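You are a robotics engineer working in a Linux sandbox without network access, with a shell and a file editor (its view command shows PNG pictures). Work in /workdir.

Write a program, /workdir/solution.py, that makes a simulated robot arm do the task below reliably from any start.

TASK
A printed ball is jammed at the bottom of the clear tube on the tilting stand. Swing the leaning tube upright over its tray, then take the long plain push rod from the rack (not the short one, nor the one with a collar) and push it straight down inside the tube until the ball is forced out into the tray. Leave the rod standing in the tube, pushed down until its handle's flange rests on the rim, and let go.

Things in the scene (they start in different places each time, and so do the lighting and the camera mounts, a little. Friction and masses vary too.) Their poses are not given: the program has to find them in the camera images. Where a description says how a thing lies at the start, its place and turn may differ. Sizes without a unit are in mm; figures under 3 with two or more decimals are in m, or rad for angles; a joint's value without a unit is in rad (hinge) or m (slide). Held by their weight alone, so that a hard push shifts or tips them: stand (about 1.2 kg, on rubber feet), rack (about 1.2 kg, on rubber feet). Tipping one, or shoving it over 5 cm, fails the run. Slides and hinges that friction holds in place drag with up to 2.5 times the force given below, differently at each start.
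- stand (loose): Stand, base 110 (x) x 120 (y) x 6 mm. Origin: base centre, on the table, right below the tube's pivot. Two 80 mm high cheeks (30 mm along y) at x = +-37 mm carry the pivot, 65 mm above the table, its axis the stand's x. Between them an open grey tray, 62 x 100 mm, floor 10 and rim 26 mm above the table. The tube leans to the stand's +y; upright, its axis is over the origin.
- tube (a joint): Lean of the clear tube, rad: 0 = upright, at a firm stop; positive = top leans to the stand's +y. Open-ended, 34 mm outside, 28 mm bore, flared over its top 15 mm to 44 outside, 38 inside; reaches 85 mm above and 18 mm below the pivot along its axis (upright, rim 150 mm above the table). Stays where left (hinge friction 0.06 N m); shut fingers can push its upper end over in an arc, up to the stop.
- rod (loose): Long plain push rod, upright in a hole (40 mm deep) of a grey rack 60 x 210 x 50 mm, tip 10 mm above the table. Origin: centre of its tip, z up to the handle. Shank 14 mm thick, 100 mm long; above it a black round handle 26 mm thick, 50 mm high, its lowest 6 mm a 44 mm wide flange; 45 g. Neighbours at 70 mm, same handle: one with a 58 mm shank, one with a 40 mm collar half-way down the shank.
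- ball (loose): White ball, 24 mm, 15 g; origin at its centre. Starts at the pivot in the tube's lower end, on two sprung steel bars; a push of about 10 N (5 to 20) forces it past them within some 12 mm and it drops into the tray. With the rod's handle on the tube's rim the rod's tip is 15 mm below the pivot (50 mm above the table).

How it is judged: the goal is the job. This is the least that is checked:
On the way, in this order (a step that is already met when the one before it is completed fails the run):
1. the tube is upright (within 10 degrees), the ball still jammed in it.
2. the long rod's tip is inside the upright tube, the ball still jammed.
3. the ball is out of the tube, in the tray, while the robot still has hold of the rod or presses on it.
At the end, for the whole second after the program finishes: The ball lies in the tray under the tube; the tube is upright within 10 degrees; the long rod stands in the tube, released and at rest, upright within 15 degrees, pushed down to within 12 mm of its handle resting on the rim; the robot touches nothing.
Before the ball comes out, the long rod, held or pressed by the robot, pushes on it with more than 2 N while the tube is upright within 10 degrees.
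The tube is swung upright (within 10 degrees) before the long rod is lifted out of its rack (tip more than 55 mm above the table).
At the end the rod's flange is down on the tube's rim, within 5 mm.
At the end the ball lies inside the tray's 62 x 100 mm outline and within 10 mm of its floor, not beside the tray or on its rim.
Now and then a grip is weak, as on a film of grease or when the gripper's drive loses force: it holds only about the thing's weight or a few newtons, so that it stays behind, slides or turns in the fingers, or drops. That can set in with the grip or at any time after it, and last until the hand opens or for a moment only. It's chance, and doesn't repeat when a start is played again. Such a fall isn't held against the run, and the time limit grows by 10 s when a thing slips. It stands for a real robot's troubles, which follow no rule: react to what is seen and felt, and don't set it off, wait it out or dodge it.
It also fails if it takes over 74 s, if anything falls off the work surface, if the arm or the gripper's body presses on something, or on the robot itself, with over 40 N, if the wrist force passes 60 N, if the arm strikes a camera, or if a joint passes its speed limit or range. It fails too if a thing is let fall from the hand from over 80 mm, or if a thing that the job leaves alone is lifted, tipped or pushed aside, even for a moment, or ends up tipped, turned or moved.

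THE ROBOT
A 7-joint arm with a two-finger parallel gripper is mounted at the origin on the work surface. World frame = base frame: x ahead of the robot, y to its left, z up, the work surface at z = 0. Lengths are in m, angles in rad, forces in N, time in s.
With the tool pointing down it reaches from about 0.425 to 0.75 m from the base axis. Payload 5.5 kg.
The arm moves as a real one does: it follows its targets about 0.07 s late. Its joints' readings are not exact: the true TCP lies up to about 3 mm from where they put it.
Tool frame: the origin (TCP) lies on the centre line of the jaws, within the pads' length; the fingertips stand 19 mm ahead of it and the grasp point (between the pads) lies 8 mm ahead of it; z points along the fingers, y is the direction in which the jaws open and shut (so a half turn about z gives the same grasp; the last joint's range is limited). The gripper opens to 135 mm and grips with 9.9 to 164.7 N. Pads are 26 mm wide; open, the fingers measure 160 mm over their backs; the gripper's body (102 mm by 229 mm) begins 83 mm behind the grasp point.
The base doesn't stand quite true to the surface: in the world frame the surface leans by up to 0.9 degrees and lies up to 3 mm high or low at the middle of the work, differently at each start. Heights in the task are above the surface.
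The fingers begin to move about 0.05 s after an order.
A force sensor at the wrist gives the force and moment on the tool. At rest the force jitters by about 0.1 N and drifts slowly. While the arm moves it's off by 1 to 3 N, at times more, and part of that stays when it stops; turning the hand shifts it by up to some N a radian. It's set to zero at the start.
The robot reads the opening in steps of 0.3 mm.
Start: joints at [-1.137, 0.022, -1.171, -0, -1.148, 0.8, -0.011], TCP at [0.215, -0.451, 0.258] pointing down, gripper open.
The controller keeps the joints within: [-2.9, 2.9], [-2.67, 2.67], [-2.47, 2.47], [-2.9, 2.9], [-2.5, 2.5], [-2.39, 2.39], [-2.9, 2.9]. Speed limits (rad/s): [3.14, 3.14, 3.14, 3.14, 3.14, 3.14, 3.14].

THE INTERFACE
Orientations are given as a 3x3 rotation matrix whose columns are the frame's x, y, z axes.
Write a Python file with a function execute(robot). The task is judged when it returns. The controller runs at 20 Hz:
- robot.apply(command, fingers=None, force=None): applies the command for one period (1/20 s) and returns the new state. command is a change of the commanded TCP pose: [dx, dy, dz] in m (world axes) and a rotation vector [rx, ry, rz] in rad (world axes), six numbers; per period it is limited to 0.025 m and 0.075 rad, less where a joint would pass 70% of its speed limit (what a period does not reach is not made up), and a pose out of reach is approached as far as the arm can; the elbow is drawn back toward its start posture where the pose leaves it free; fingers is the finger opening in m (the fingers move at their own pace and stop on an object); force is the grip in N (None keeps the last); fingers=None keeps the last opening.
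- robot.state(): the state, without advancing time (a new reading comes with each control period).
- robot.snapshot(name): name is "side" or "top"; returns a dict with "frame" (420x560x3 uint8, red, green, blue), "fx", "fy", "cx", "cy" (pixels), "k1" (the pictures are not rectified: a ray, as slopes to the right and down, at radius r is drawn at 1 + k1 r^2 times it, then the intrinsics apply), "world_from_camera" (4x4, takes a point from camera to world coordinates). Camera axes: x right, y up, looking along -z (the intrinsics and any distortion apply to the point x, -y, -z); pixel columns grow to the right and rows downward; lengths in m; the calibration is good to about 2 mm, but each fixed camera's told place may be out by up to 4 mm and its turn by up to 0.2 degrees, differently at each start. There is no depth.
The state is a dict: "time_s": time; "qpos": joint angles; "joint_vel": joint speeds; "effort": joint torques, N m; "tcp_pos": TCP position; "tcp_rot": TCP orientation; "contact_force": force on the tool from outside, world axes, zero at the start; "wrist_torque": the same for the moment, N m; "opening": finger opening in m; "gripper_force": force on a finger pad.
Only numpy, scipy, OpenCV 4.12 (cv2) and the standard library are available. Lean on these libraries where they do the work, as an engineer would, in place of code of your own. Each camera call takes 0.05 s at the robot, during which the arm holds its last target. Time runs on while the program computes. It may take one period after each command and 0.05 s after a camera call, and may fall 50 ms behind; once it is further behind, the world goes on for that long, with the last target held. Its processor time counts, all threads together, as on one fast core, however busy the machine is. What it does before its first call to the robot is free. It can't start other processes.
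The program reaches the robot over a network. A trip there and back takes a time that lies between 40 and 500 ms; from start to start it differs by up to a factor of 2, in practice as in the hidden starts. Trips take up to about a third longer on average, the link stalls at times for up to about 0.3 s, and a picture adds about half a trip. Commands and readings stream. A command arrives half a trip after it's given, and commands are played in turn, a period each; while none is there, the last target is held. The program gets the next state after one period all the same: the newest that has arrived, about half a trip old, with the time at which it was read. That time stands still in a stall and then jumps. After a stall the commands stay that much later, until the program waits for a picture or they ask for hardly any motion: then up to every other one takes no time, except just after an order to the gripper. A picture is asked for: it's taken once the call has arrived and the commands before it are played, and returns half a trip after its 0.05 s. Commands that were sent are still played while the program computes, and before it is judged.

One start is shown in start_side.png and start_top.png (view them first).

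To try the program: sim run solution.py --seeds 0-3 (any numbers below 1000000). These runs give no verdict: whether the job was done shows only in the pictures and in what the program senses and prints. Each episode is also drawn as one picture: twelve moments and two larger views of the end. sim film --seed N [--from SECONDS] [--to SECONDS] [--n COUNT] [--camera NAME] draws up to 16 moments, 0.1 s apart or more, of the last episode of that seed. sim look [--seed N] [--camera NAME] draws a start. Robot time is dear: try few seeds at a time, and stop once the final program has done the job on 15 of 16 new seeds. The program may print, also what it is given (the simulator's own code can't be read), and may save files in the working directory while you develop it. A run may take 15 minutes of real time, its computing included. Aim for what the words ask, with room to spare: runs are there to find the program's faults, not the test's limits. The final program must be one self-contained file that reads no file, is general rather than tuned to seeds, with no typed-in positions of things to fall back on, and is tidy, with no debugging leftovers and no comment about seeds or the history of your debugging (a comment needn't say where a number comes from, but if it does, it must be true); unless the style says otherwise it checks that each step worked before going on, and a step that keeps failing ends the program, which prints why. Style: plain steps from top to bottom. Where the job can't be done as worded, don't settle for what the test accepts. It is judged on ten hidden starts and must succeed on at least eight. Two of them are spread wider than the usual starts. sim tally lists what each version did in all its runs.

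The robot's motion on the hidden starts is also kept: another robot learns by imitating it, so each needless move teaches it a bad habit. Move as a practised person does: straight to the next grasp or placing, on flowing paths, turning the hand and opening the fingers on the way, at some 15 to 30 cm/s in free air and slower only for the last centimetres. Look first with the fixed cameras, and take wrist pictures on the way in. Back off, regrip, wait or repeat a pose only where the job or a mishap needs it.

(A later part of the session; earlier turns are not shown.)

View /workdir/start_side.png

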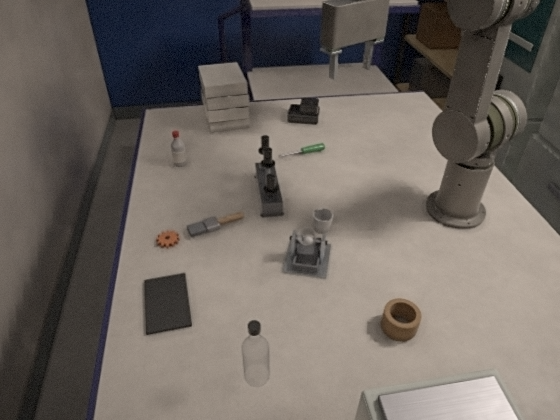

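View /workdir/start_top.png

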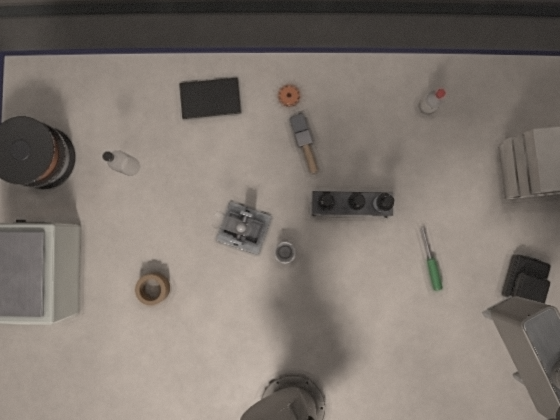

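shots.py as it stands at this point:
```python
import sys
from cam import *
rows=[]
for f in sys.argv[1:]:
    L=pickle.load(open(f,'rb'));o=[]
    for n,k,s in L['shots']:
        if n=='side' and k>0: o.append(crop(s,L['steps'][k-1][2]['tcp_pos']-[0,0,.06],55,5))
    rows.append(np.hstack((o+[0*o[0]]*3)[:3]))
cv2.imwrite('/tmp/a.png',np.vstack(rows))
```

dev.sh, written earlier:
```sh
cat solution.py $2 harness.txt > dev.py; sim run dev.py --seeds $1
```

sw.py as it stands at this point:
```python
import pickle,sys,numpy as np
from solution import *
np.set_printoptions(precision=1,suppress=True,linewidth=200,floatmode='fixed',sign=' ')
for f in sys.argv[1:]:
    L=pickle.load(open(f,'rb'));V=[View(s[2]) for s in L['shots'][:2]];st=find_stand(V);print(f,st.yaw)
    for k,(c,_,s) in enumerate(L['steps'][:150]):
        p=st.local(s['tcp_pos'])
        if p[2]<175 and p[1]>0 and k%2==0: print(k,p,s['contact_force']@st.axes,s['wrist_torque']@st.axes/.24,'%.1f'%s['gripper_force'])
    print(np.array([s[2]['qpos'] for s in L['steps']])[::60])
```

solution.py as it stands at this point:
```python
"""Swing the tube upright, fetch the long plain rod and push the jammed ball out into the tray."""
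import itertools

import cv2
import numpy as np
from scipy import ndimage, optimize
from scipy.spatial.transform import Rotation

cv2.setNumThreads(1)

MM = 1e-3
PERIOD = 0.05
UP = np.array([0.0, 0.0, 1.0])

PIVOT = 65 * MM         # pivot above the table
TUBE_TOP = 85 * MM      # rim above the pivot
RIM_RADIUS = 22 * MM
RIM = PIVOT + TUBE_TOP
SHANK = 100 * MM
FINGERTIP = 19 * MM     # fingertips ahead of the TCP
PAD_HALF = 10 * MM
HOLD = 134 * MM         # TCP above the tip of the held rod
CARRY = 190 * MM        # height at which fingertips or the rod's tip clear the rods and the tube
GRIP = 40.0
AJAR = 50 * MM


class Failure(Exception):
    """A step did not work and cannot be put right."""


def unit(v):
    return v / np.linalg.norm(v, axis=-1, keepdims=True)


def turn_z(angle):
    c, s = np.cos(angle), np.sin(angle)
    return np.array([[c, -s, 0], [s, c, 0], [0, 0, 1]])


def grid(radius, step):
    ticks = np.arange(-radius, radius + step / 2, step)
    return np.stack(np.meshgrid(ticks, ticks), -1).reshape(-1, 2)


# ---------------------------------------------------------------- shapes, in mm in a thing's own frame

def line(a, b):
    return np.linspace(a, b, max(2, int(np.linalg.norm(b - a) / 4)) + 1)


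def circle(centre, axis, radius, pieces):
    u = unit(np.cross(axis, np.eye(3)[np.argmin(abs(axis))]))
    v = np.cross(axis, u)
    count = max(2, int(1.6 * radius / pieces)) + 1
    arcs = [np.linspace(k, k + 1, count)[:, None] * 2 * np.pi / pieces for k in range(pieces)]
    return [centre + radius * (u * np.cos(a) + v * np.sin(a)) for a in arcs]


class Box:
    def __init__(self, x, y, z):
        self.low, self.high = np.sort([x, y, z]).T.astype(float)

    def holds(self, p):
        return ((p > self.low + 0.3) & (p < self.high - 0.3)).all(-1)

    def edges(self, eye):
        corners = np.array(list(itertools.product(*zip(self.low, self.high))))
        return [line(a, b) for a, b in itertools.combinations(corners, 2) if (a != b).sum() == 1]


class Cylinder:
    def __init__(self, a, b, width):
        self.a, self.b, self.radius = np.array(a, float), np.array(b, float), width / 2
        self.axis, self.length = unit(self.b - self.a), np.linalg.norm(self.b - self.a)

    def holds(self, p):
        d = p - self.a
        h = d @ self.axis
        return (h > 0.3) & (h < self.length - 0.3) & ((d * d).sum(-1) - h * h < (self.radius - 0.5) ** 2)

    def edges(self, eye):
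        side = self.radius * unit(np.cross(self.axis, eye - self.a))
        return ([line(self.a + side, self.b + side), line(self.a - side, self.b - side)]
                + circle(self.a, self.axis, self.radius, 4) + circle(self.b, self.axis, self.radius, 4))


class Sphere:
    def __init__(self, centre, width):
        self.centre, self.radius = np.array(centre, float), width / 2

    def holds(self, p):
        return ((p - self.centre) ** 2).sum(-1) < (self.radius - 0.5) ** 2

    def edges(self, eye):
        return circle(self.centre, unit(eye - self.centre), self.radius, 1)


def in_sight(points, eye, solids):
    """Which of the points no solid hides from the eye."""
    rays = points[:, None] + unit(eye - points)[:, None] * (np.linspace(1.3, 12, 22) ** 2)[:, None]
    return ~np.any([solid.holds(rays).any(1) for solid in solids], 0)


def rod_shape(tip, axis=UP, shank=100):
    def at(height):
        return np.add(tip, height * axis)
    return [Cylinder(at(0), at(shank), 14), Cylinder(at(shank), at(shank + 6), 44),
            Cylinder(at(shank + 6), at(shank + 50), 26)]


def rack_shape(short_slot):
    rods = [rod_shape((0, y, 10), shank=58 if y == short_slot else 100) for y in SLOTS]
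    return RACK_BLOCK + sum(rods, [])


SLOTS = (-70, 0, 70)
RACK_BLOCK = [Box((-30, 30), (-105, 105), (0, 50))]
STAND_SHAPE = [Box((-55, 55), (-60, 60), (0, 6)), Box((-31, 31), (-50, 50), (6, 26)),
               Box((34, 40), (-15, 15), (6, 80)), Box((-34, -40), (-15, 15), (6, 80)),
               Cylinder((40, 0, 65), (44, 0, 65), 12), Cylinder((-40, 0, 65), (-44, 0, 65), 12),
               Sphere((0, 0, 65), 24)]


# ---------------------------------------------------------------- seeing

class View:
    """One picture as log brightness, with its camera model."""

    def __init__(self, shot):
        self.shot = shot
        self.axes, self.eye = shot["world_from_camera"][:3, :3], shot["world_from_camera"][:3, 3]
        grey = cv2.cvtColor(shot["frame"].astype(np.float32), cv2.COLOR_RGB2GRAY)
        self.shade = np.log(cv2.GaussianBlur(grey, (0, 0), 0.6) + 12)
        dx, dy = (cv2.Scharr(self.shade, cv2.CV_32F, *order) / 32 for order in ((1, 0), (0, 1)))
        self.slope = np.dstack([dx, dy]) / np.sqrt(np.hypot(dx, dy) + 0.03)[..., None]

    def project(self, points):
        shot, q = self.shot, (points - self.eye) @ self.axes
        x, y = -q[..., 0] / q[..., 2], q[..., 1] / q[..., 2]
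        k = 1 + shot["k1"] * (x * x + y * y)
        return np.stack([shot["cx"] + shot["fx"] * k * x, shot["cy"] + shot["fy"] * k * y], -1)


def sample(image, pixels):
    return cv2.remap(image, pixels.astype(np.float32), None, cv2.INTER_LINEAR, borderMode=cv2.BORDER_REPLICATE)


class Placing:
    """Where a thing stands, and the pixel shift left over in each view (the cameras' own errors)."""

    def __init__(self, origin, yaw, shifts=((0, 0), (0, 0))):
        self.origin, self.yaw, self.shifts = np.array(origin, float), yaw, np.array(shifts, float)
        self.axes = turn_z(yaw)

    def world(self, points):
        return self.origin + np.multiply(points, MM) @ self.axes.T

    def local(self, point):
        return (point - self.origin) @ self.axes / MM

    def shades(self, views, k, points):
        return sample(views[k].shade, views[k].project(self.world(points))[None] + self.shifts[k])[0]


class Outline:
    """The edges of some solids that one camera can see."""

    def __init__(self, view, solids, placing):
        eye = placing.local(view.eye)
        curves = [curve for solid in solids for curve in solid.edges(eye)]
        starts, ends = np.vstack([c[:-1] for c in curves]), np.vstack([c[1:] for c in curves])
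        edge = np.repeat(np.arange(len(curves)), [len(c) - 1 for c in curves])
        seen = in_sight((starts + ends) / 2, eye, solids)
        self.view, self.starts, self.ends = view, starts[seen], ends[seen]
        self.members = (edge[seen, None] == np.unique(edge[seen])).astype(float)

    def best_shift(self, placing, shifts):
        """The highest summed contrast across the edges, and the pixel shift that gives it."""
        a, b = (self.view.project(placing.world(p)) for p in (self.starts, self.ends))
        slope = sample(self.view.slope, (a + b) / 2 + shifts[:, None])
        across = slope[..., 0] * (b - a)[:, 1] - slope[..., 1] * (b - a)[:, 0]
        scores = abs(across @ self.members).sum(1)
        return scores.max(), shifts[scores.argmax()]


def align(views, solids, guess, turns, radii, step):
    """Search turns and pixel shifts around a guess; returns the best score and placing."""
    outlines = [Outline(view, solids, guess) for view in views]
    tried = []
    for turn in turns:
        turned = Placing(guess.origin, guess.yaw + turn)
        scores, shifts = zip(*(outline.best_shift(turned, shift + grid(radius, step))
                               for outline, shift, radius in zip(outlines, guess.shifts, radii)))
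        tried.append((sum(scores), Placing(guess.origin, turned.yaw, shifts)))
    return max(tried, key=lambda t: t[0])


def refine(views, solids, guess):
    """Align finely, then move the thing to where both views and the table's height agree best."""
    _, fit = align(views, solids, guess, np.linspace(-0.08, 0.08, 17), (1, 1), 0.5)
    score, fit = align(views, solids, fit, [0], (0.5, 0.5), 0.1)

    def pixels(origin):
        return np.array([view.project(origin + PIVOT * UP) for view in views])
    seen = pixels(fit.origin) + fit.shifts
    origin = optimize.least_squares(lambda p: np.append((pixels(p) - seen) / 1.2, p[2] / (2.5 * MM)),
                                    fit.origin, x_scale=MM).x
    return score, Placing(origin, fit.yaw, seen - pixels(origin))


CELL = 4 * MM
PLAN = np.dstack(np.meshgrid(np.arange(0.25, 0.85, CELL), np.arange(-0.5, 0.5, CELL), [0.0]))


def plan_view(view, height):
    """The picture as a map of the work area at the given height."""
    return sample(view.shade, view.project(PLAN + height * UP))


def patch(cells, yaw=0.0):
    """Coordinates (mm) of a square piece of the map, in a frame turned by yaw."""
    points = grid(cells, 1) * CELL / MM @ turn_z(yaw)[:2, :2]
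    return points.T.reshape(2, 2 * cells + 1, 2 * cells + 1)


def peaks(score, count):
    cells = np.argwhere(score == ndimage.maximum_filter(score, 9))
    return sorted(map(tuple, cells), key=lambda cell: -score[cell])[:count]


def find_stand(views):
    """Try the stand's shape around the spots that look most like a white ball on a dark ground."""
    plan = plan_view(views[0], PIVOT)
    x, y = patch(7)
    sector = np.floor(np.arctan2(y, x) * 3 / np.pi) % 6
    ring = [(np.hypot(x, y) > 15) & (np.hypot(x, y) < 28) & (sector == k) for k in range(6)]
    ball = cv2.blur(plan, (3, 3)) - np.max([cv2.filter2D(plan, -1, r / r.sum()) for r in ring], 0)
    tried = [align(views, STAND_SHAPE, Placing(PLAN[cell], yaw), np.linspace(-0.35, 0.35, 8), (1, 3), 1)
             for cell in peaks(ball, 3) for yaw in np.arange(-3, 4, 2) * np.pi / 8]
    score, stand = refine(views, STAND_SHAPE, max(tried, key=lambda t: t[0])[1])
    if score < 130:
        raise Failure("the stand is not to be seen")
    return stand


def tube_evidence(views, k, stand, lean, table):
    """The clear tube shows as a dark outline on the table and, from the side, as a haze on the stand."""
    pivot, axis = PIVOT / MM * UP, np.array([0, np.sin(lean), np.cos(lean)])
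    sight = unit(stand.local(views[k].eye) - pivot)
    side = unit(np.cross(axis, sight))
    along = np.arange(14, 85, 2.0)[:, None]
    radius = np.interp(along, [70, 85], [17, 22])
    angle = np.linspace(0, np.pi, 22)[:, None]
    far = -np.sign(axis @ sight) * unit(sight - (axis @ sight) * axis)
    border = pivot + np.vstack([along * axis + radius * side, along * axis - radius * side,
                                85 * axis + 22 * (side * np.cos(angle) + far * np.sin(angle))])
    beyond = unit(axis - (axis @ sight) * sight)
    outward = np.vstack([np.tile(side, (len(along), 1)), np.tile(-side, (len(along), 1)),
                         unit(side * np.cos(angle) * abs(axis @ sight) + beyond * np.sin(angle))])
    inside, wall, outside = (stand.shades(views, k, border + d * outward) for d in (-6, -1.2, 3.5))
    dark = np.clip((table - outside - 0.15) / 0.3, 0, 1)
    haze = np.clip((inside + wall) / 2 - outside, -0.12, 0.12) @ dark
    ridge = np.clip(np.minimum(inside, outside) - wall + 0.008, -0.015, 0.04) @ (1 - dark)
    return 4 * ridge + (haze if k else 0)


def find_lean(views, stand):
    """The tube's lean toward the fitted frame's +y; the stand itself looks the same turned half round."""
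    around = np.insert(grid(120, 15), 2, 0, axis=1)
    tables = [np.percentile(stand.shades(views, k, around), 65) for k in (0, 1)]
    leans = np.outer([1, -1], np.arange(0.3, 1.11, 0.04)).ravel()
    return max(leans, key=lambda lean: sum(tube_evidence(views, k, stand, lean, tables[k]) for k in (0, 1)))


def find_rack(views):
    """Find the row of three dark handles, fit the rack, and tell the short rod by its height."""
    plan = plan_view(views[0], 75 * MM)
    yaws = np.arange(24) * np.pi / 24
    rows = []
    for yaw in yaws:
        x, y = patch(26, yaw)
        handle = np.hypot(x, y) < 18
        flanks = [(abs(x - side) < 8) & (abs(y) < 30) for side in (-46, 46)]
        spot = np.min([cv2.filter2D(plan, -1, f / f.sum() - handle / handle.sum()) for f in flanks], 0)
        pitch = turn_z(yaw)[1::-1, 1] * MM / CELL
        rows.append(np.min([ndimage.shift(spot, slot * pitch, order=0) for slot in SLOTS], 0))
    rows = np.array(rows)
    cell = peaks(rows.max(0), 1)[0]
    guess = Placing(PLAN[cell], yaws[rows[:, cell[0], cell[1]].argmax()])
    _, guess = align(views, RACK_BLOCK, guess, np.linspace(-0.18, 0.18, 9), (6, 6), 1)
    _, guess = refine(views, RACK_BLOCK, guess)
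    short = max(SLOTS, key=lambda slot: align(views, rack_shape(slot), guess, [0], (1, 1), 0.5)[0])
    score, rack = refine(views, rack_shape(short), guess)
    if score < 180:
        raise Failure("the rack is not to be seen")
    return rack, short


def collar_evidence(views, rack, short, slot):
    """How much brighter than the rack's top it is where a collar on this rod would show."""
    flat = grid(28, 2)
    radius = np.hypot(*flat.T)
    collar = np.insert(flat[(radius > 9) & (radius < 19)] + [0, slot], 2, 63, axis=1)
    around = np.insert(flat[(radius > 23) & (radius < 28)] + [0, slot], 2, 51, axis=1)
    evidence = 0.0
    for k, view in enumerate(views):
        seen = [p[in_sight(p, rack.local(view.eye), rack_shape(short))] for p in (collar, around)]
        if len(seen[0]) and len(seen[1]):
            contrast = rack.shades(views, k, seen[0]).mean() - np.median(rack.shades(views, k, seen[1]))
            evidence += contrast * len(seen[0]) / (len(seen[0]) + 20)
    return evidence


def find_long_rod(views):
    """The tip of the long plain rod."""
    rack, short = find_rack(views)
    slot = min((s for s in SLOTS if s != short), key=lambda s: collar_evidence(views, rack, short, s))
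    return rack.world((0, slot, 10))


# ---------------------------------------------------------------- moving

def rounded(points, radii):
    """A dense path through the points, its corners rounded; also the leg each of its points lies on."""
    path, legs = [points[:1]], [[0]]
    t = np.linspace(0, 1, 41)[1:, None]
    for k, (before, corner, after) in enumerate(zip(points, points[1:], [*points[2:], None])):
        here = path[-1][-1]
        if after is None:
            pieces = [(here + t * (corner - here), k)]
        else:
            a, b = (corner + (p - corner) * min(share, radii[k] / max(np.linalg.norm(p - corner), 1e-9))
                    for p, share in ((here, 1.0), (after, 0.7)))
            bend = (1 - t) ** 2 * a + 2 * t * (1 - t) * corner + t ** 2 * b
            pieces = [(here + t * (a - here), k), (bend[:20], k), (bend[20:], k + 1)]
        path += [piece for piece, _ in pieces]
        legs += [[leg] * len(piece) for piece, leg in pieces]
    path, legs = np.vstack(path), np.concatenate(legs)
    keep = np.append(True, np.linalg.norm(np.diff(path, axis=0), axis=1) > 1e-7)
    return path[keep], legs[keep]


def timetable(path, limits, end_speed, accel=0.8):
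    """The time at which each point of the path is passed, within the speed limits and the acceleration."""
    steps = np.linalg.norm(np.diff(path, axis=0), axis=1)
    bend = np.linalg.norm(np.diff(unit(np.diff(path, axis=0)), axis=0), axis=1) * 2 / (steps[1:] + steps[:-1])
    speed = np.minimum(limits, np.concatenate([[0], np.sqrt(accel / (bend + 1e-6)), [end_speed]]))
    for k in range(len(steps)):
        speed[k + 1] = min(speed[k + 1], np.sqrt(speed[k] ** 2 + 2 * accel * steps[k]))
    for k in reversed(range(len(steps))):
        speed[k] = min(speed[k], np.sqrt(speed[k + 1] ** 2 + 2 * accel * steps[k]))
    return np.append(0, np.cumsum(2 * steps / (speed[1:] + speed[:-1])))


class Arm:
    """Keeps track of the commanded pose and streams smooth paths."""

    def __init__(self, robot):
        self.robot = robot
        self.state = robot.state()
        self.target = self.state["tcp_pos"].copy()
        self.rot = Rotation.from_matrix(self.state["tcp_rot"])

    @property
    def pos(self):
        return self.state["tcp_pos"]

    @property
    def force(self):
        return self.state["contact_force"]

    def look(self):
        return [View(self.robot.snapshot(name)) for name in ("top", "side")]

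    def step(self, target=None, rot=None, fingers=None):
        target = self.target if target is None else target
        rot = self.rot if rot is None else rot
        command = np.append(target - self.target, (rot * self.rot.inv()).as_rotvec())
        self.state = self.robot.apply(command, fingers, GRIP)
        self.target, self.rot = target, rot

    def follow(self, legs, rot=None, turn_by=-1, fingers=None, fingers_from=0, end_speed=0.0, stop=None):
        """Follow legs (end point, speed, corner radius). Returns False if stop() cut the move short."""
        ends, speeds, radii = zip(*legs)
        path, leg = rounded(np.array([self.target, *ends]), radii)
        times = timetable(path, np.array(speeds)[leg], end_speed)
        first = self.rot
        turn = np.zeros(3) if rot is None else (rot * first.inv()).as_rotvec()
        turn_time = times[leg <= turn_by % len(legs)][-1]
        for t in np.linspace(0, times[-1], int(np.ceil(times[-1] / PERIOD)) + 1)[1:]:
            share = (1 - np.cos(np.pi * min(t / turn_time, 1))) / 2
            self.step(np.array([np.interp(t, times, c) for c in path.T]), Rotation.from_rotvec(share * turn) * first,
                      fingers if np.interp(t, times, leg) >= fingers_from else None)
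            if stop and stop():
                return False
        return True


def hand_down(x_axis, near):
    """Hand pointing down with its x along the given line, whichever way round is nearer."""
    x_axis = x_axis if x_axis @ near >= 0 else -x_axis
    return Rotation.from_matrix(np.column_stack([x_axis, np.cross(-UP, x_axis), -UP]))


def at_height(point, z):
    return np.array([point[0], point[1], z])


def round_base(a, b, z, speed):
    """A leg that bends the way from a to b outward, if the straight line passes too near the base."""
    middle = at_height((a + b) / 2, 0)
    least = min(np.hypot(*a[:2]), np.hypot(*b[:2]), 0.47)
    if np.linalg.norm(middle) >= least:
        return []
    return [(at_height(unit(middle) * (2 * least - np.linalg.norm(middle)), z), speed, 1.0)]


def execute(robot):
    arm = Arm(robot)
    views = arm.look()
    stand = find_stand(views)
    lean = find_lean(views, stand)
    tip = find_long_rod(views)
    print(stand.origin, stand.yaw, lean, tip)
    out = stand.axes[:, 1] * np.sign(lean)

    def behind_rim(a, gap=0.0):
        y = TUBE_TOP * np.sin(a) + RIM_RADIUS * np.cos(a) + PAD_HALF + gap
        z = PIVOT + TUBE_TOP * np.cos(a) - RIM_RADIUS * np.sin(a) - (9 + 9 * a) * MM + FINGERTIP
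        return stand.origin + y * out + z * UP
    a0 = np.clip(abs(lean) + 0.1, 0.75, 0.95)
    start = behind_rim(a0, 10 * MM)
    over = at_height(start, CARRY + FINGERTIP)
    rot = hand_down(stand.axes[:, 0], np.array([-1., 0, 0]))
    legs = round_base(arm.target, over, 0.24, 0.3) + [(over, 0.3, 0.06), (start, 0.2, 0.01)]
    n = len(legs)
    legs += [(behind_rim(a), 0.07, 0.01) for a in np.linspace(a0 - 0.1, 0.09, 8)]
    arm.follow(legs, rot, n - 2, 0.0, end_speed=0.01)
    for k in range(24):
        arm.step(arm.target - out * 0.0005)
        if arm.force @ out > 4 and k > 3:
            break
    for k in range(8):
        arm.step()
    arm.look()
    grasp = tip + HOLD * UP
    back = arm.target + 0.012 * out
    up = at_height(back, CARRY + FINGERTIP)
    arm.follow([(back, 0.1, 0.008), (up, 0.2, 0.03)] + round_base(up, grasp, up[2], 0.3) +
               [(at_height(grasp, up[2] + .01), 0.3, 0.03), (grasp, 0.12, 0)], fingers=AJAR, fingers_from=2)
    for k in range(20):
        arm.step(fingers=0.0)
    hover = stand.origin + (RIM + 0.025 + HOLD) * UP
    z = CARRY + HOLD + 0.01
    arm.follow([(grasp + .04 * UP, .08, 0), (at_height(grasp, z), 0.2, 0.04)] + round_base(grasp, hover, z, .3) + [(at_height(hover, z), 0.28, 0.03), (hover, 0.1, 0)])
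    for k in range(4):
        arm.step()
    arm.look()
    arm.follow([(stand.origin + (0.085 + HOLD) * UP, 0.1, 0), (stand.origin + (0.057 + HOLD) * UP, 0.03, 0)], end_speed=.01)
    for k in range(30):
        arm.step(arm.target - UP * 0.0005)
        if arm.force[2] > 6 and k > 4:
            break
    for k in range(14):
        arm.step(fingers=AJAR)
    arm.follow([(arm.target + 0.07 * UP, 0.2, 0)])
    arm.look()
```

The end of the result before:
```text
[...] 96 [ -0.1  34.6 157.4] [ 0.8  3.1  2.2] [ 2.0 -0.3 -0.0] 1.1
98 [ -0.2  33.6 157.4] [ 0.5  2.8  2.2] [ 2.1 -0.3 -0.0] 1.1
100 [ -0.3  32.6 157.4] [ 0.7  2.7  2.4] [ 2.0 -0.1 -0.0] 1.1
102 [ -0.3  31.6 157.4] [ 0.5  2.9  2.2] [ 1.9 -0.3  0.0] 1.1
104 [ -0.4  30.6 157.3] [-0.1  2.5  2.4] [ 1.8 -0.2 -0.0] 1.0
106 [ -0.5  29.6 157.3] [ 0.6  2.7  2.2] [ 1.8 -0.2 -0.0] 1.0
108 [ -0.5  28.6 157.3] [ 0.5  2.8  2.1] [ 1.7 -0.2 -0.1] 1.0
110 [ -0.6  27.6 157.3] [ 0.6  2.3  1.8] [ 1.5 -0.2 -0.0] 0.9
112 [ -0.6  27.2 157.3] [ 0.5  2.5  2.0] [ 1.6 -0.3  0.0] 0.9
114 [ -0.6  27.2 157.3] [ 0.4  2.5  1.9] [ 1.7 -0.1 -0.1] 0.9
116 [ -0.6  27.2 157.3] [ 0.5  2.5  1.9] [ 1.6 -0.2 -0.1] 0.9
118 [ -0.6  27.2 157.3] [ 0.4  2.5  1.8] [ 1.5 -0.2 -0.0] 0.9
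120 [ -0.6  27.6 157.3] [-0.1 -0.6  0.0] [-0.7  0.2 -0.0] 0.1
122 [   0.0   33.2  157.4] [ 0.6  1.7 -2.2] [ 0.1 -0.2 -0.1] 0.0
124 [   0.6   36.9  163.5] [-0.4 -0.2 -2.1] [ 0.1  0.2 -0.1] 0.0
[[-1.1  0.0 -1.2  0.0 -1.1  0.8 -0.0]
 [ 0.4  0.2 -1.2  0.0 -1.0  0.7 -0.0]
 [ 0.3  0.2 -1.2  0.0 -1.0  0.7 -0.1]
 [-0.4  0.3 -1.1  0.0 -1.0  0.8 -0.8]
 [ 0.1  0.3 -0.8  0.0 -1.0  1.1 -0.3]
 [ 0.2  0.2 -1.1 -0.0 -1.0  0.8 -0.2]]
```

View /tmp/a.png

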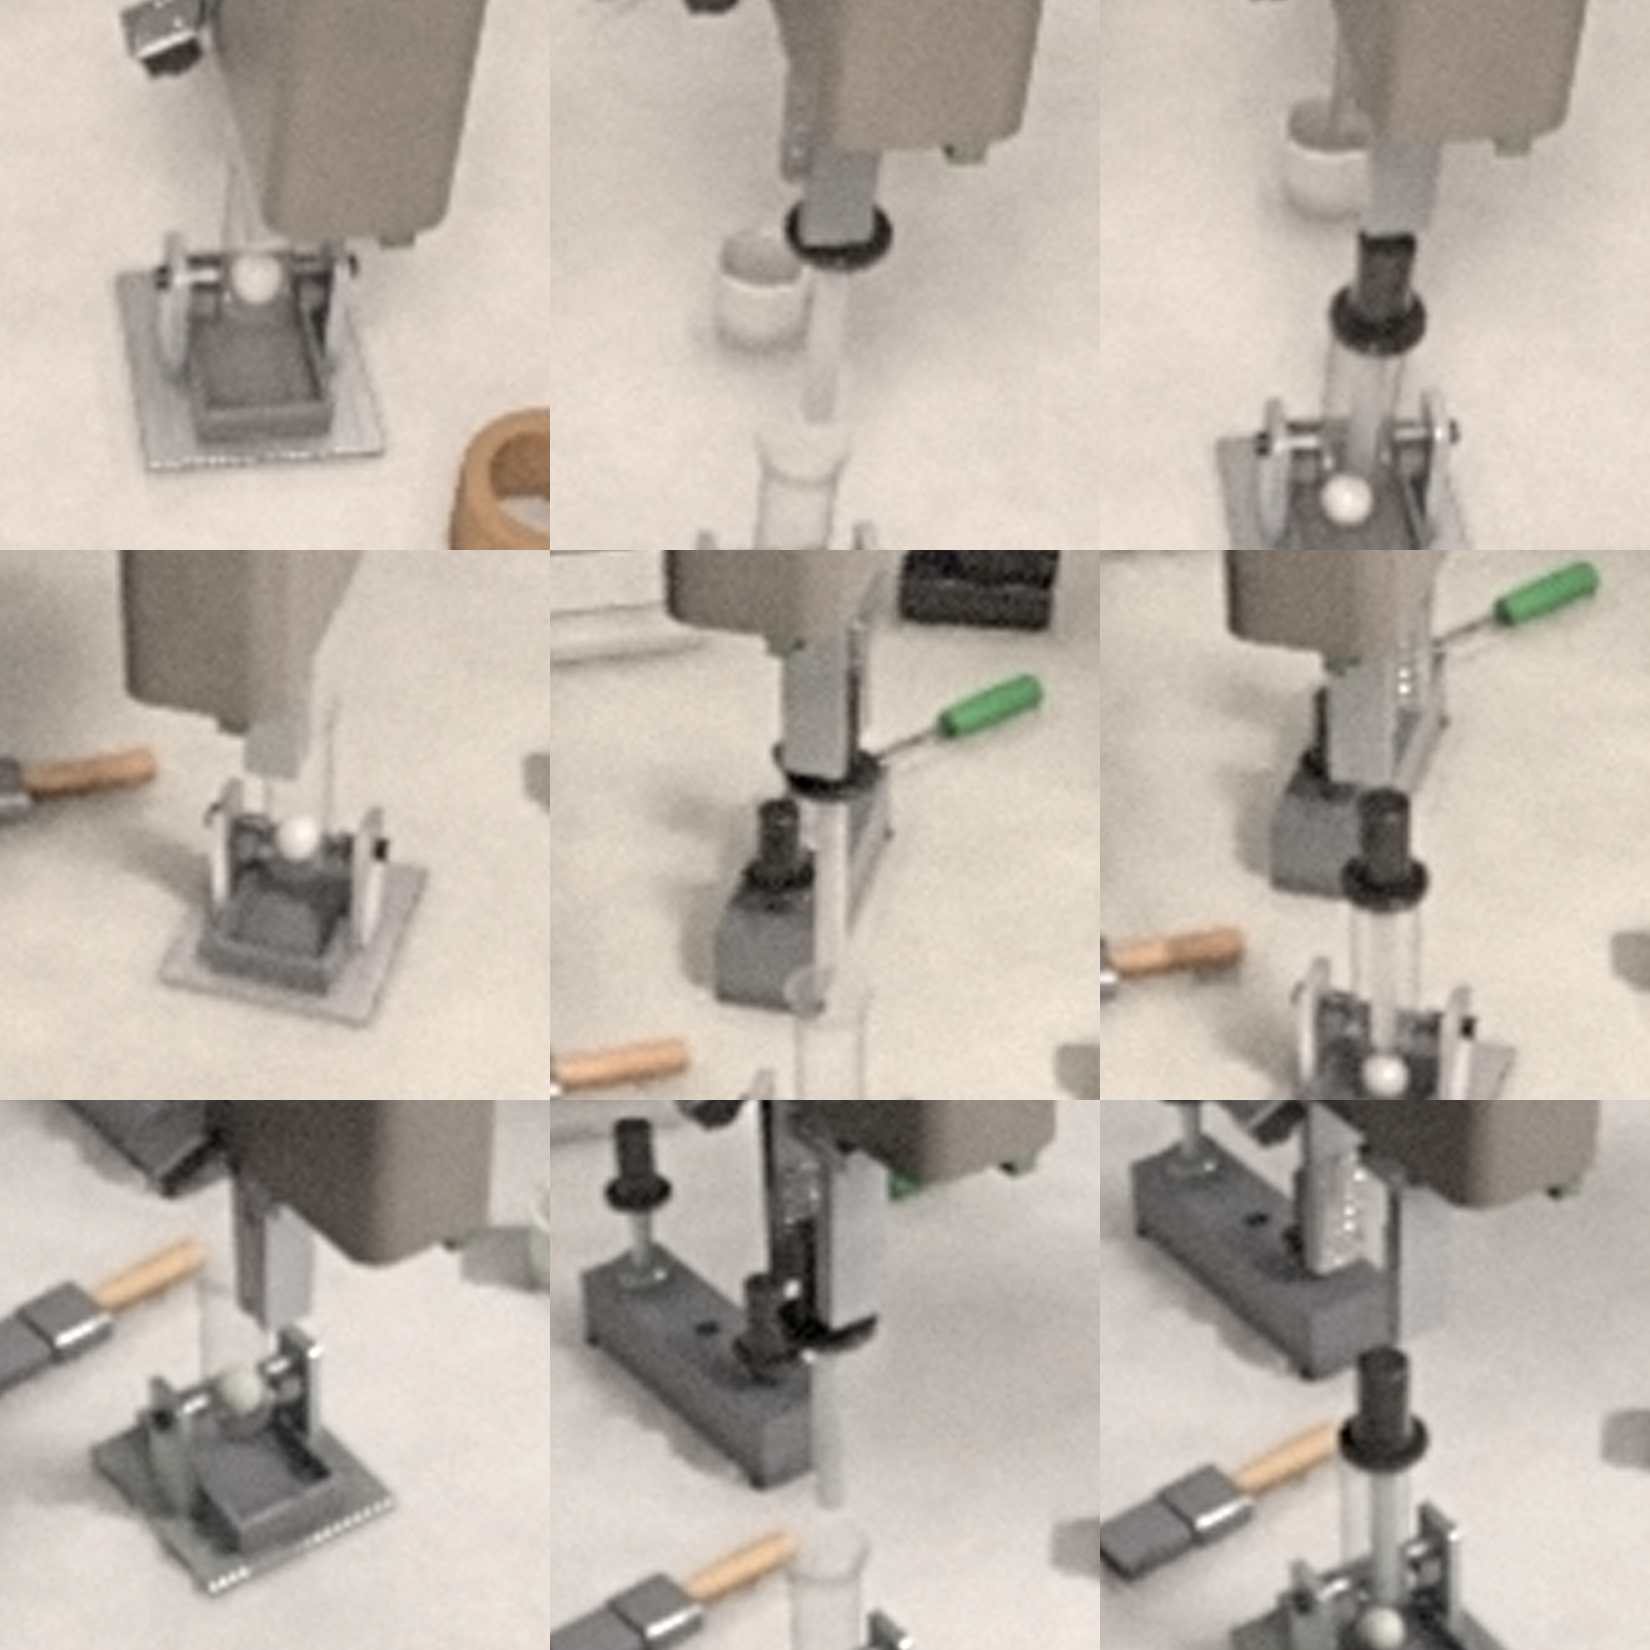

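```bash
cd /workdir; sed -i 's/for k in range(24):/for k in range(44):/; s/arm.force @ out > 4 and k > 3/arm.force @ out > 4.5 and k > 12/' solution.py; bash dev.sh 12-15; sed -i 's/\[:150\]/[:170]/; s/p\[2\]<175 and p\[1\]>0/p[2]<165 and 0<p[1]<45/; /qpos/d' sw.py
python3 sw.py $(ls -t logs/*|head -4); python3 shots.py $(ls -t logs/*|head -4)
```

View /tmp/a.png

```text
seed 12: ran (21.35 s, 0.47 s of it while the program computed)
  peaks (forces smoothed over 0.04 s; joint_speed as a share of its limit): {'wrist_N': 13.8, 'joint_speed': 0.22}
  printed:
    [0.57014036 0.28305287 0.00065102] -0.4826990816987241 0.6599999999999998 [ 0.44193234 -0.18320547  0.01055365]
    logs/215417860.pkl
seed 13: ran (21.38 s, 0.46 s of it while the program computed)
  peaks (forces smoothed over 0.04 s; joint_speed as a share of its limit): {'wrist_N': 19.14, 'joint_speed': 0.22}
  printed:
    [ 6.15604198e-01  2.58158027e-01 -6.23558518e-05] -0.13269908169872413 0.8199999999999998 [ 0.56437454 -0.2789684   0.01004816]
    logs/215418809.pkl
seed 14: ran (20.64 s, 0.43 s of it while the program computed)
  peaks (forces smoothed over 0.04 s; joint_speed as a share of its limit): {'wrist_N': 14.87, 'joint_speed': 0.22}
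  printed:
    [ 6.60598971e-01  2.57997136e-01 -4.73742776e-04] 0.35269908169872416 0.6599999999999998 [ 0.57278098 -0.21301652  0.01079408]
    logs/215417672.pkl
seed 15: ran (20.25 s, 0.47 s of it while the program computed)
  peaks (forces smoothed over 0.04 s; joint_speed as a share of its limit): {'wrist_N': 12.3, 'joint_speed': 0.21}
  printed:
    [ 5.21933171e-01  2.48022464e-01 -1.37427677e-04] -0.6926990816987242 0.6199999999999999 [ 0.4427431  -0.203403    0.00891482]
    logs/215417836.pkl
seed 12 drawn, picture: /workdir/pics/film_35_12.png
seed 13 drawn, picture: /workdir/pics/film_35_13.png
seed 14 drawn, picture: /workdir/pics/film_35_14.png
seed 15 drawn, picture: /workdir/pics/film_35_15.png
4 run
logs/215418809.pkl -0.13269908169872413
102 [ -0.0  40.2 157.5] [ 1.2  1.1  0.1] [ 1.3 -1.4  0.1] 0.8
104 [ -0.2  37.5 158.1] [ 2.0  2.1  1.3] [ 1.7 -2.0  0.2] 0.9
106 [ -0.9  36.4 157.9] [ 1.8  2.4  1.6] [ 2.1 -1.7  0.1] 1.1
108 [ -1.6  35.2 157.7] [ 1.6  2.4  1.9] [ 2.0 -1.5  0.1] 1.1
110 [ -1.2  34.6 157.5] [-0.4  2.8  2.9] [ 2.2  0.7 -0.0] 1.2
112 [ -0.9  33.8 157.4] [-0.8  2.2  2.2] [ 2.0  1.1 -0.0] 1.1
114 [ -0.6  33.1 157.3] [-2.3  4.4  2.5] [ 4.3  2.6 -0.1] 2.3
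116 [ -0.4  32.6 157.5] [-3.0  6.1  3.5] [ 6.1  3.6 -0.1] 3.2
118 [ -0.4  32.0 157.7] [-3.5  6.4  4.1] [ 6.2  3.7 -0.1] 3.4
120 [ -0.4  31.9 157.8] [-3.3  6.4  4.0] [ 6.3  3.7 -0.1] 3.3
122 [ -0.4  31.9 157.8] [-3.5  6.6  4.2] [ 6.4  3.7 -0.1] 3.4
124 [ -0.4  31.9 157.7] [-3.3  6.6  4.4] [ 6.5  3.8 -0.0] 3.4
126 [ -0.4  31.9 157.7] [-3.3  6.6  4.4] [ 6.4  3.6 -0.1] 3.4
128 [   0.2   33.5  158.3] [-0.3 -2.0  0.4] [-0.9  0.2  0.0] 0.0
130 [   1.0   38.4  162.4] [ 0.1 -0.4 -1.1] [ 0.2 -0.0 -0.0] 0.0
logs/215417860.pkl -0.4826990816987241
96 [   0.4   42.8  155.7] [-0.1  0.5 -1.4] [ 1.2  0.1 -0.0] 0.6
98 [   0.5   39.1  157.8] [-0.3  0.6 -1.3] [ 1.0  0.1 -0.1] 0.6
100 [   0.6   38.2  157.7] [-0.5  2.0  0.6] [ 1.7  0.4 -0.0] 0.9
102 [   0.5   37.5  157.7] [-0.2  2.3  2.0] [ 2.1  0.4 -0.1] 1.2
104 [   0.5   36.5  157.7] [-0.1  2.1  2.1] [ 2.1  0.0 -0.0] 1.2
106 [   0.5   35.4  157.6] [ 0.2  2.0  2.6] [ 2.0 -0.1 -0.0] 1.1
108 [   0.4   34.2  157.5] [-0.2  2.2  2.2] [ 1.9 -0.1 -0.0] 1.1
110 [   0.4   33.2  157.5] [-0.5  1.9  2.3] [ 1.9 -0.1 -0.0] 1.1
112 [   0.4   32.1  157.4] [ 0.1  1.8  2.1] [ 1.9 -0.1  0.0] 1.0
114 [   0.4   31.4  157.5] [-0.3  4.1  2.0] [ 4.1  0.6 -0.0] 2.1
116 [   0.5   30.9  157.6] [-1.2  5.7  2.4] [ 5.9  1.2 -0.0] 3.0
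118 [   0.5   29.9  157.6] [ 0.3  4.2  2.2] [ 4.6 -0.3 -0.1] 2.4
120 [   0.5   29.7  157.6] [ 0.0  5.1  2.0] [ 5.0 -0.1 -0.0] 2.5
122 [   0.5   29.7  157.6] [ 0.3  5.4  2.2] [ 5.4 -0.2 -0.0] 2.7
124 [   0.5   29.6  157.6] [ 0.4  5.7  2.5] [ 5.7 -0.5 -0.0] 2.9
126 [   0.5   29.6  157.6] [ 0.4  5.7  2.6] [ 5.6 -0.4  0.0] 2.9
128 [   1.7   31.8  158.2] [ 0.9 -0.5 -0.0] [-0.4 -0.3  0.0] 0.0
130 [   2.1   36.7  162.0] [ 0.7  0.5  0.2] [ 0.2 -0.1 -0.0] 0.0
logs/215417836.pkl -0.6926990816987242
92 [   0.6   41.5  156.4] [ 1.2  0.3 -0.4] [ 0.5 -0.1 -0.0] 0.4
94 [   0.6   38.8  157.8] [-0.1  0.3 -0.1] [ 0.7 -0.0  0.1] 0.4
96 [   0.6   38.1  157.6] [-0.2  1.2  1.0] [ 1.3  0.1  0.0] 0.7
98 [   0.6   37.3  157.6] [-0.4  1.8  1.7] [ 1.5  0.0  0.0] 0.8
100 [   0.5   36.2  157.6] [-0.0  1.6  1.5] [ 1.5 -0.2  0.1] 0.8
102 [   0.5   35.1  157.5] [-0.1  1.0  1.4] [ 1.5 -0.2  0.1] 0.8
104 [   0.4   34.0  157.5] [-0.1  1.1  1.4] [ 1.4 -0.2  0.1] 0.8
106 [   0.4   32.9  157.4] [-0.4  1.6  1.6] [ 1.3 -0.1  0.1] 0.7
108 [   0.4   31.9  157.4] [-0.3  1.4  1.7] [ 1.3 -0.1  0.0] 0.7
110 [   0.4   30.9  157.4] [ 0.0  1.4  2.0] [ 1.3 -0.0  0.0] 0.7
112 [   0.4   29.9  157.4] [-0.4  2.3  1.7] [ 2.2  0.0  0.1] 1.2
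114 [   0.6   29.6  157.6] [-1.1  4.4  1.5] [ 4.5  0.9  0.0] 2.3
116 [   0.6   29.0  157.7] [-1.4  5.8  2.6] [ 5.6  1.1  0.1] 2.9
118 [   0.6   28.5  157.9] [-1.3  5.7  2.7] [ 5.8  1.2  0.1] 2.9
120 [   0.6   28.5  157.9] [-1.4  5.7  2.7] [ 5.7  1.2  0.1] 2.9
122 [   0.6   28.5  157.9] [-1.4  5.8  2.9] [ 5.7  1.3  0.1] 3.0
124 [   0.6   28.5  157.9] [-1.4  5.9  3.0] [ 5.7  1.1  0.1] 3.0
126 [   0.6   28.5  157.9] [-1.4  5.9  2.8] [ 5.8  1.2  0.0] 3.0
128 [   2.0   31.4  158.3] [ 1.0 -0.5 -0.7] [-0.2 -0.3  0.0] 0.0
130 [   2.5   35.7  162.8] [ 0.0  1.0 -1.3] [ 0.4 -0.1  0.0] 0.0
logs/215417672.pkl 0.35269908169872416
94 [   0.1   43.8  154.6] [ 0.0  1.0 -1.3] [ 1.3  0.1  0.0] 0.7
96 [   0.2   39.3  157.2] [-0.4  1.0 -0.8] [ 0.9  0.2 -0.0] 0.6
98 [   0.2   38.1  157.5] [ 0.0  1.2 -1.1] [ 1.4  0.3 -0.0] 0.7
100 [   0.3   37.4  157.7] [-0.6  1.4 -0.8] [ 1.4  0.7  0.0] 0.7
102 [   0.4   36.5  158.0] [-1.1  1.7 -0.5] [ 1.4  1.2 -0.1] 0.7
104 [   0.4   35.6  158.2] [-1.3  1.9 -0.6] [ 1.6  1.6 -0.0] 0.8
106 [   0.6   34.6  158.5] [-1.8  1.8  0.1] [ 1.6  1.8 -0.0] 0.8
108 [   0.7   33.5  158.7] [-1.7  2.0  0.4] [ 1.6  2.0 -0.1] 0.9
110 [   0.7   32.5  158.9] [-1.6  3.4  0.4] [ 3.1  2.4 -0.1] 1.7
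112 [   0.8   31.9  159.1] [-2.9  5.5  0.8] [ 5.1  3.1 -0.1] 2.6
114 [   0.9   31.4  159.3] [-3.2  5.2  1.5] [ 5.1  3.5 -0.1] 2.6
116 [   0.9   31.4  159.3] [-3.2  5.3  1.1] [ 5.1  3.5 -0.1] 2.6
118 [   0.9   31.4  159.3] [-2.0  4.7  0.4] [ 4.7  2.1 -0.0] 2.4
120 [   0.7   31.4  159.0] [-0.5  6.4  3.5] [ 6.2  0.6 -0.0] 3.2
122 [   0.7   31.4  158.9] [-0.6  6.4  3.5] [ 6.2  0.6  0.0] 3.2
124 [ -0.4  34.1 158.9] [ 0.7 -0.2  0.3] [-0.2 -0.3 -0.1] 0.0
126 [ -3.2  38.5 162.8] [-0.1  0.5 -1.7] [ 0.2  0.2 -0.0] 0.0
```

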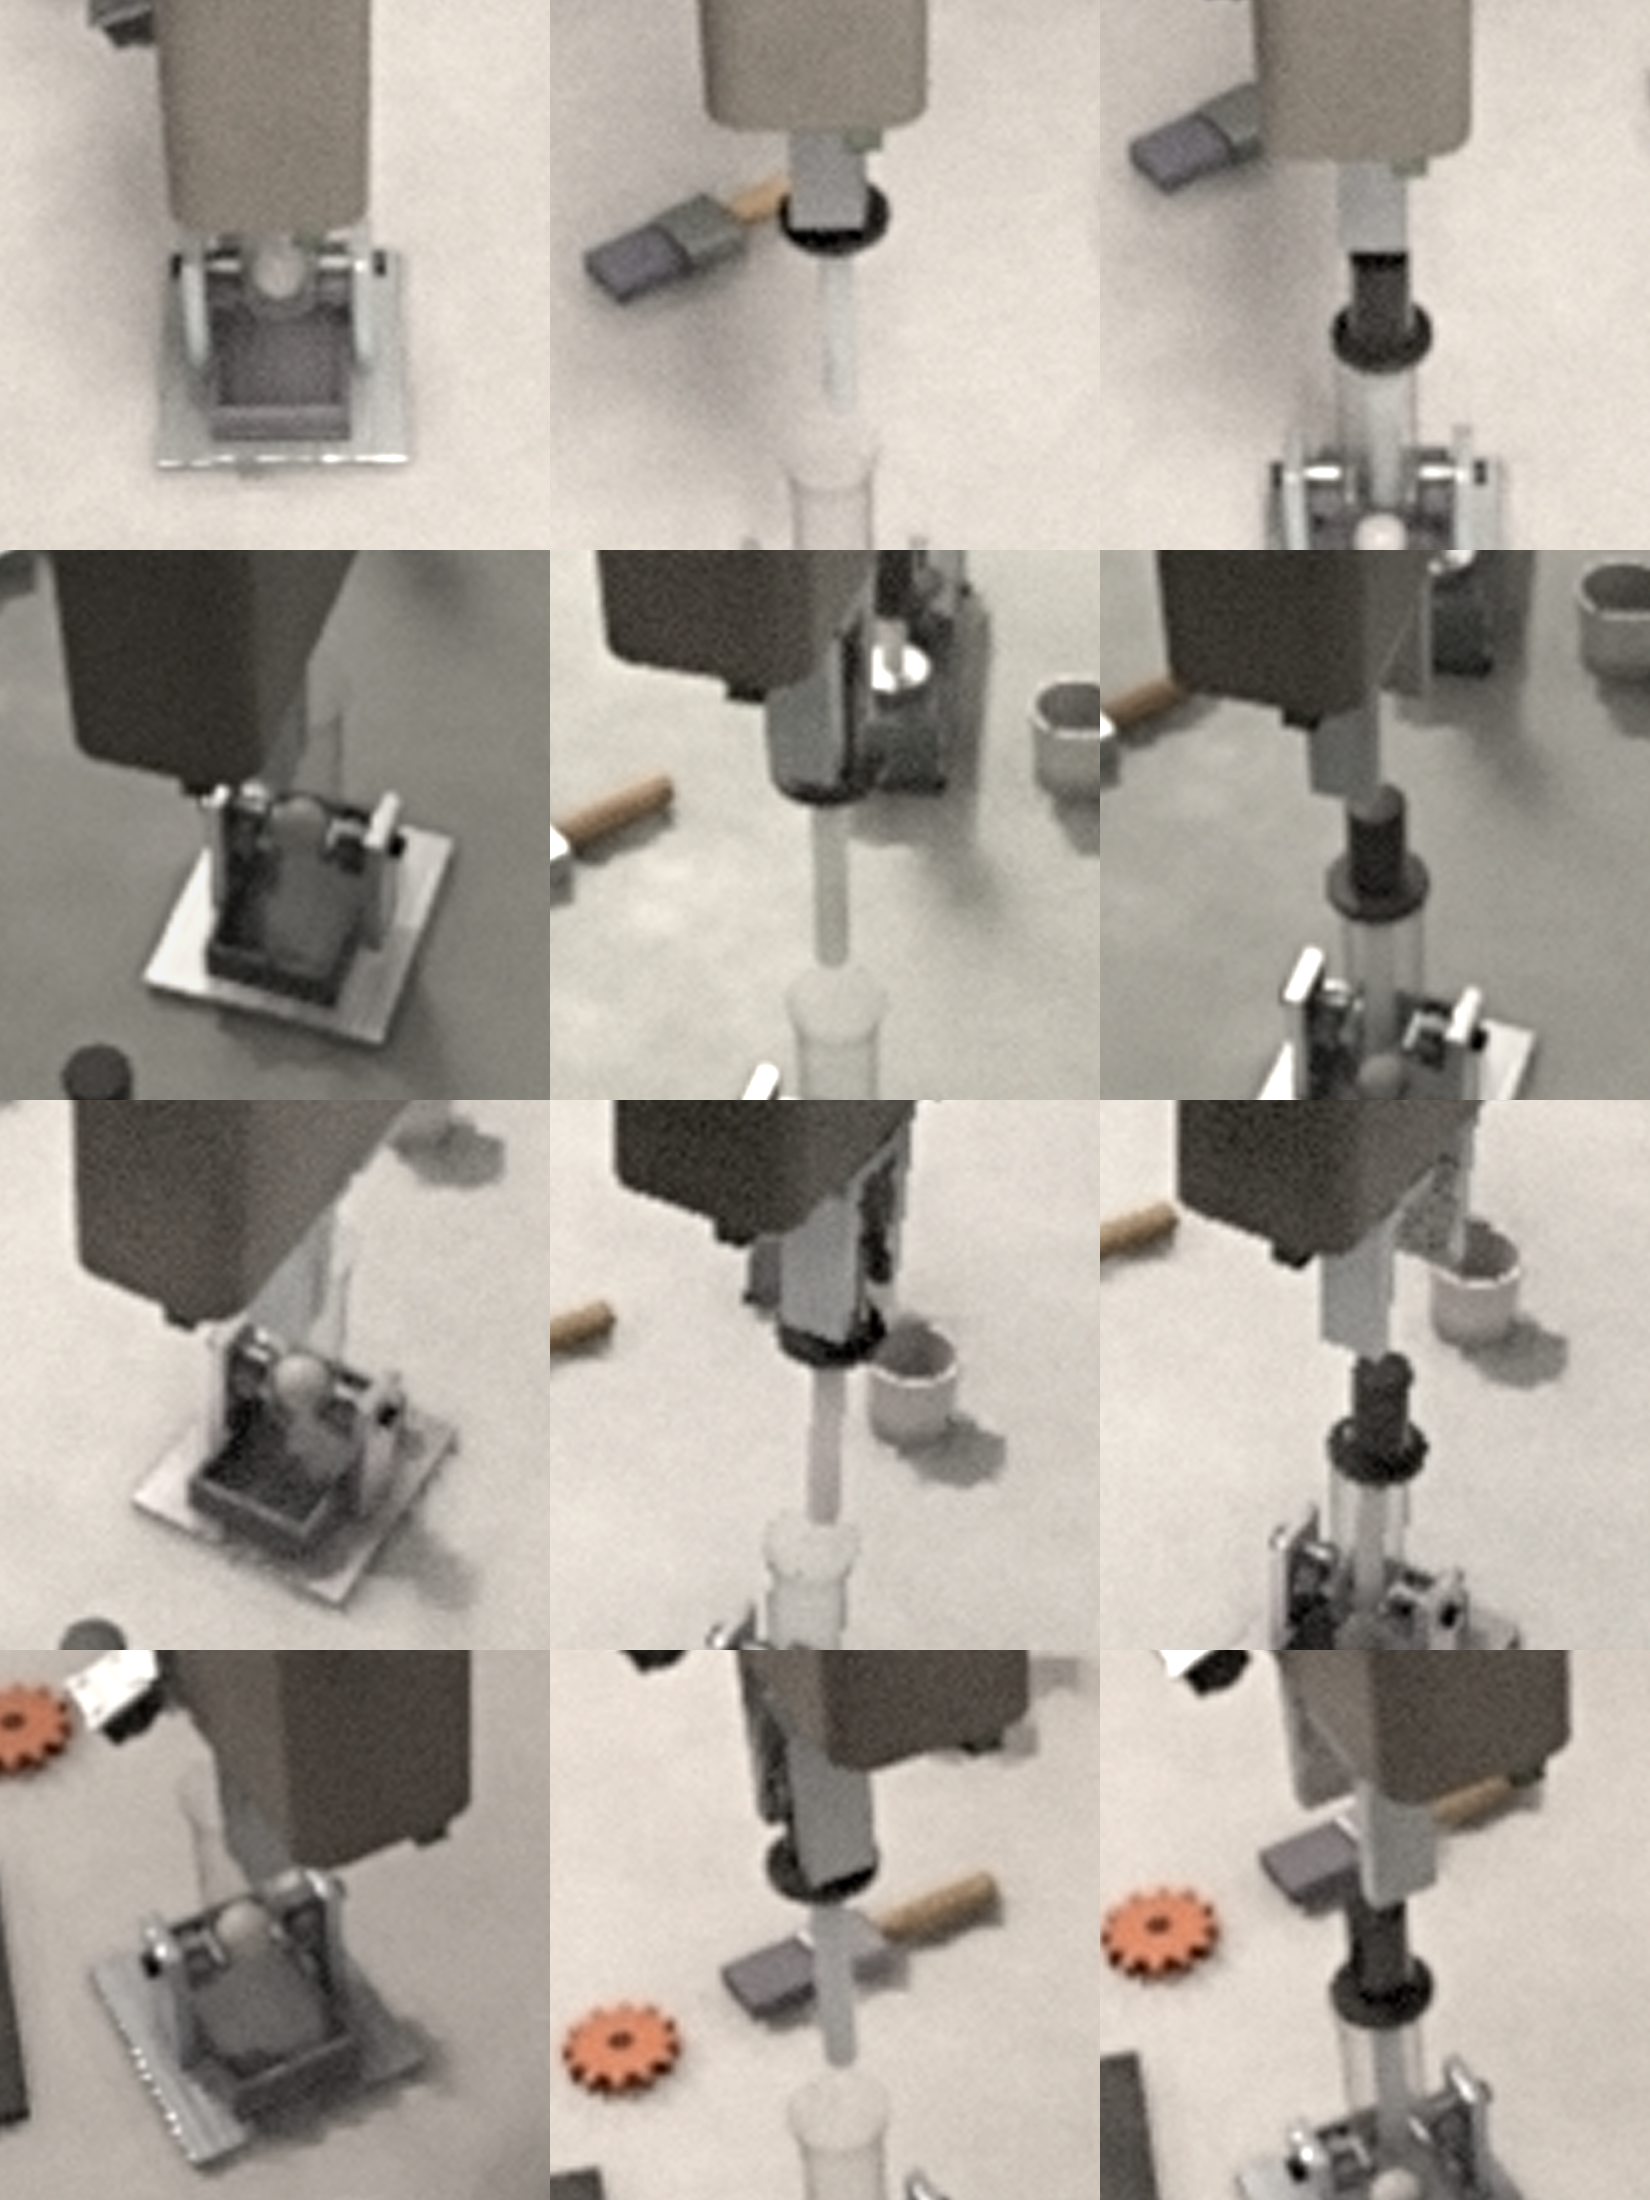

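```bash
cd /workdir; cat > kin.py <<'E'
import pickle,glob,numpy as np
np.set_printoptions(precision=4,suppress=True,linewidth=200)
S=[s[2] for f in glob.glob('logs/*') for s in pickle.load(open(f,'rb'))['steps']]
q=np.array([s['qpos'] for s in S]);p=np.array([s['tcp_pos'] for s in S])
print(q.min(0),q.max(0))
c,s=np.cos(q[:,0]),np.sin(q[:,0]);r=p[:,0]*c+p[:,1]*s;l=p[:,1]*c-p[:,0]*s;print(l.mean(),l.std())
a1=q[:,1];a2=a1-q[:,2];a3=a2-q[:,4];a4=a3+q[:,5]
A=np.vstack([np.c_[np.sin([a1,a2,a3,a4]).T,np.cos([a1,a2,a3]).T,1+0*r,0*r],np.c_[np.cos([a1,a2,a3,a4]).T,-np.sin([a1,a2,a3]).T,0*r,1+0*r]])
x,res,*_=np.linalg.lstsq(A,np.r_[r,p[:,2]],rcond=None);print(x,np.std(A@x-np.r_[r,p[:,2]]))
R=np.hypot(p[:,0],p[:,1]);print(R.min(),R.max(),q[R.argmax()],p[R.argmax()],q[R.argmin()],p[R.argmin()])
E
python3 kin.py
```

```text
[-1.1374 -0.1539 -1.4748 -0.0026 -1.2329  0.5793 -0.7668] [ 0.6214  0.7234 -0.2961  0.0013 -0.6383  1.4825  2.2627]
0.00545814512107682 0.00044148204566082537
[ 0.3138  0.4246  0.1367  0.3963 -0.      0.     -0.      0.      0.2788] 9.176272223748592e-06
0.43582690956501713 0.7232486212971938 [ 0.5099  0.659  -0.698   0.0001 -0.7845  0.9976  0.6423] [0.6284 0.358  0.1469] [-0.5603 -0.1539 -1.3446  0.0001 -1.2329  0.7191  0.3099] [ 0.3722 -0.2268  0.2472]
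```

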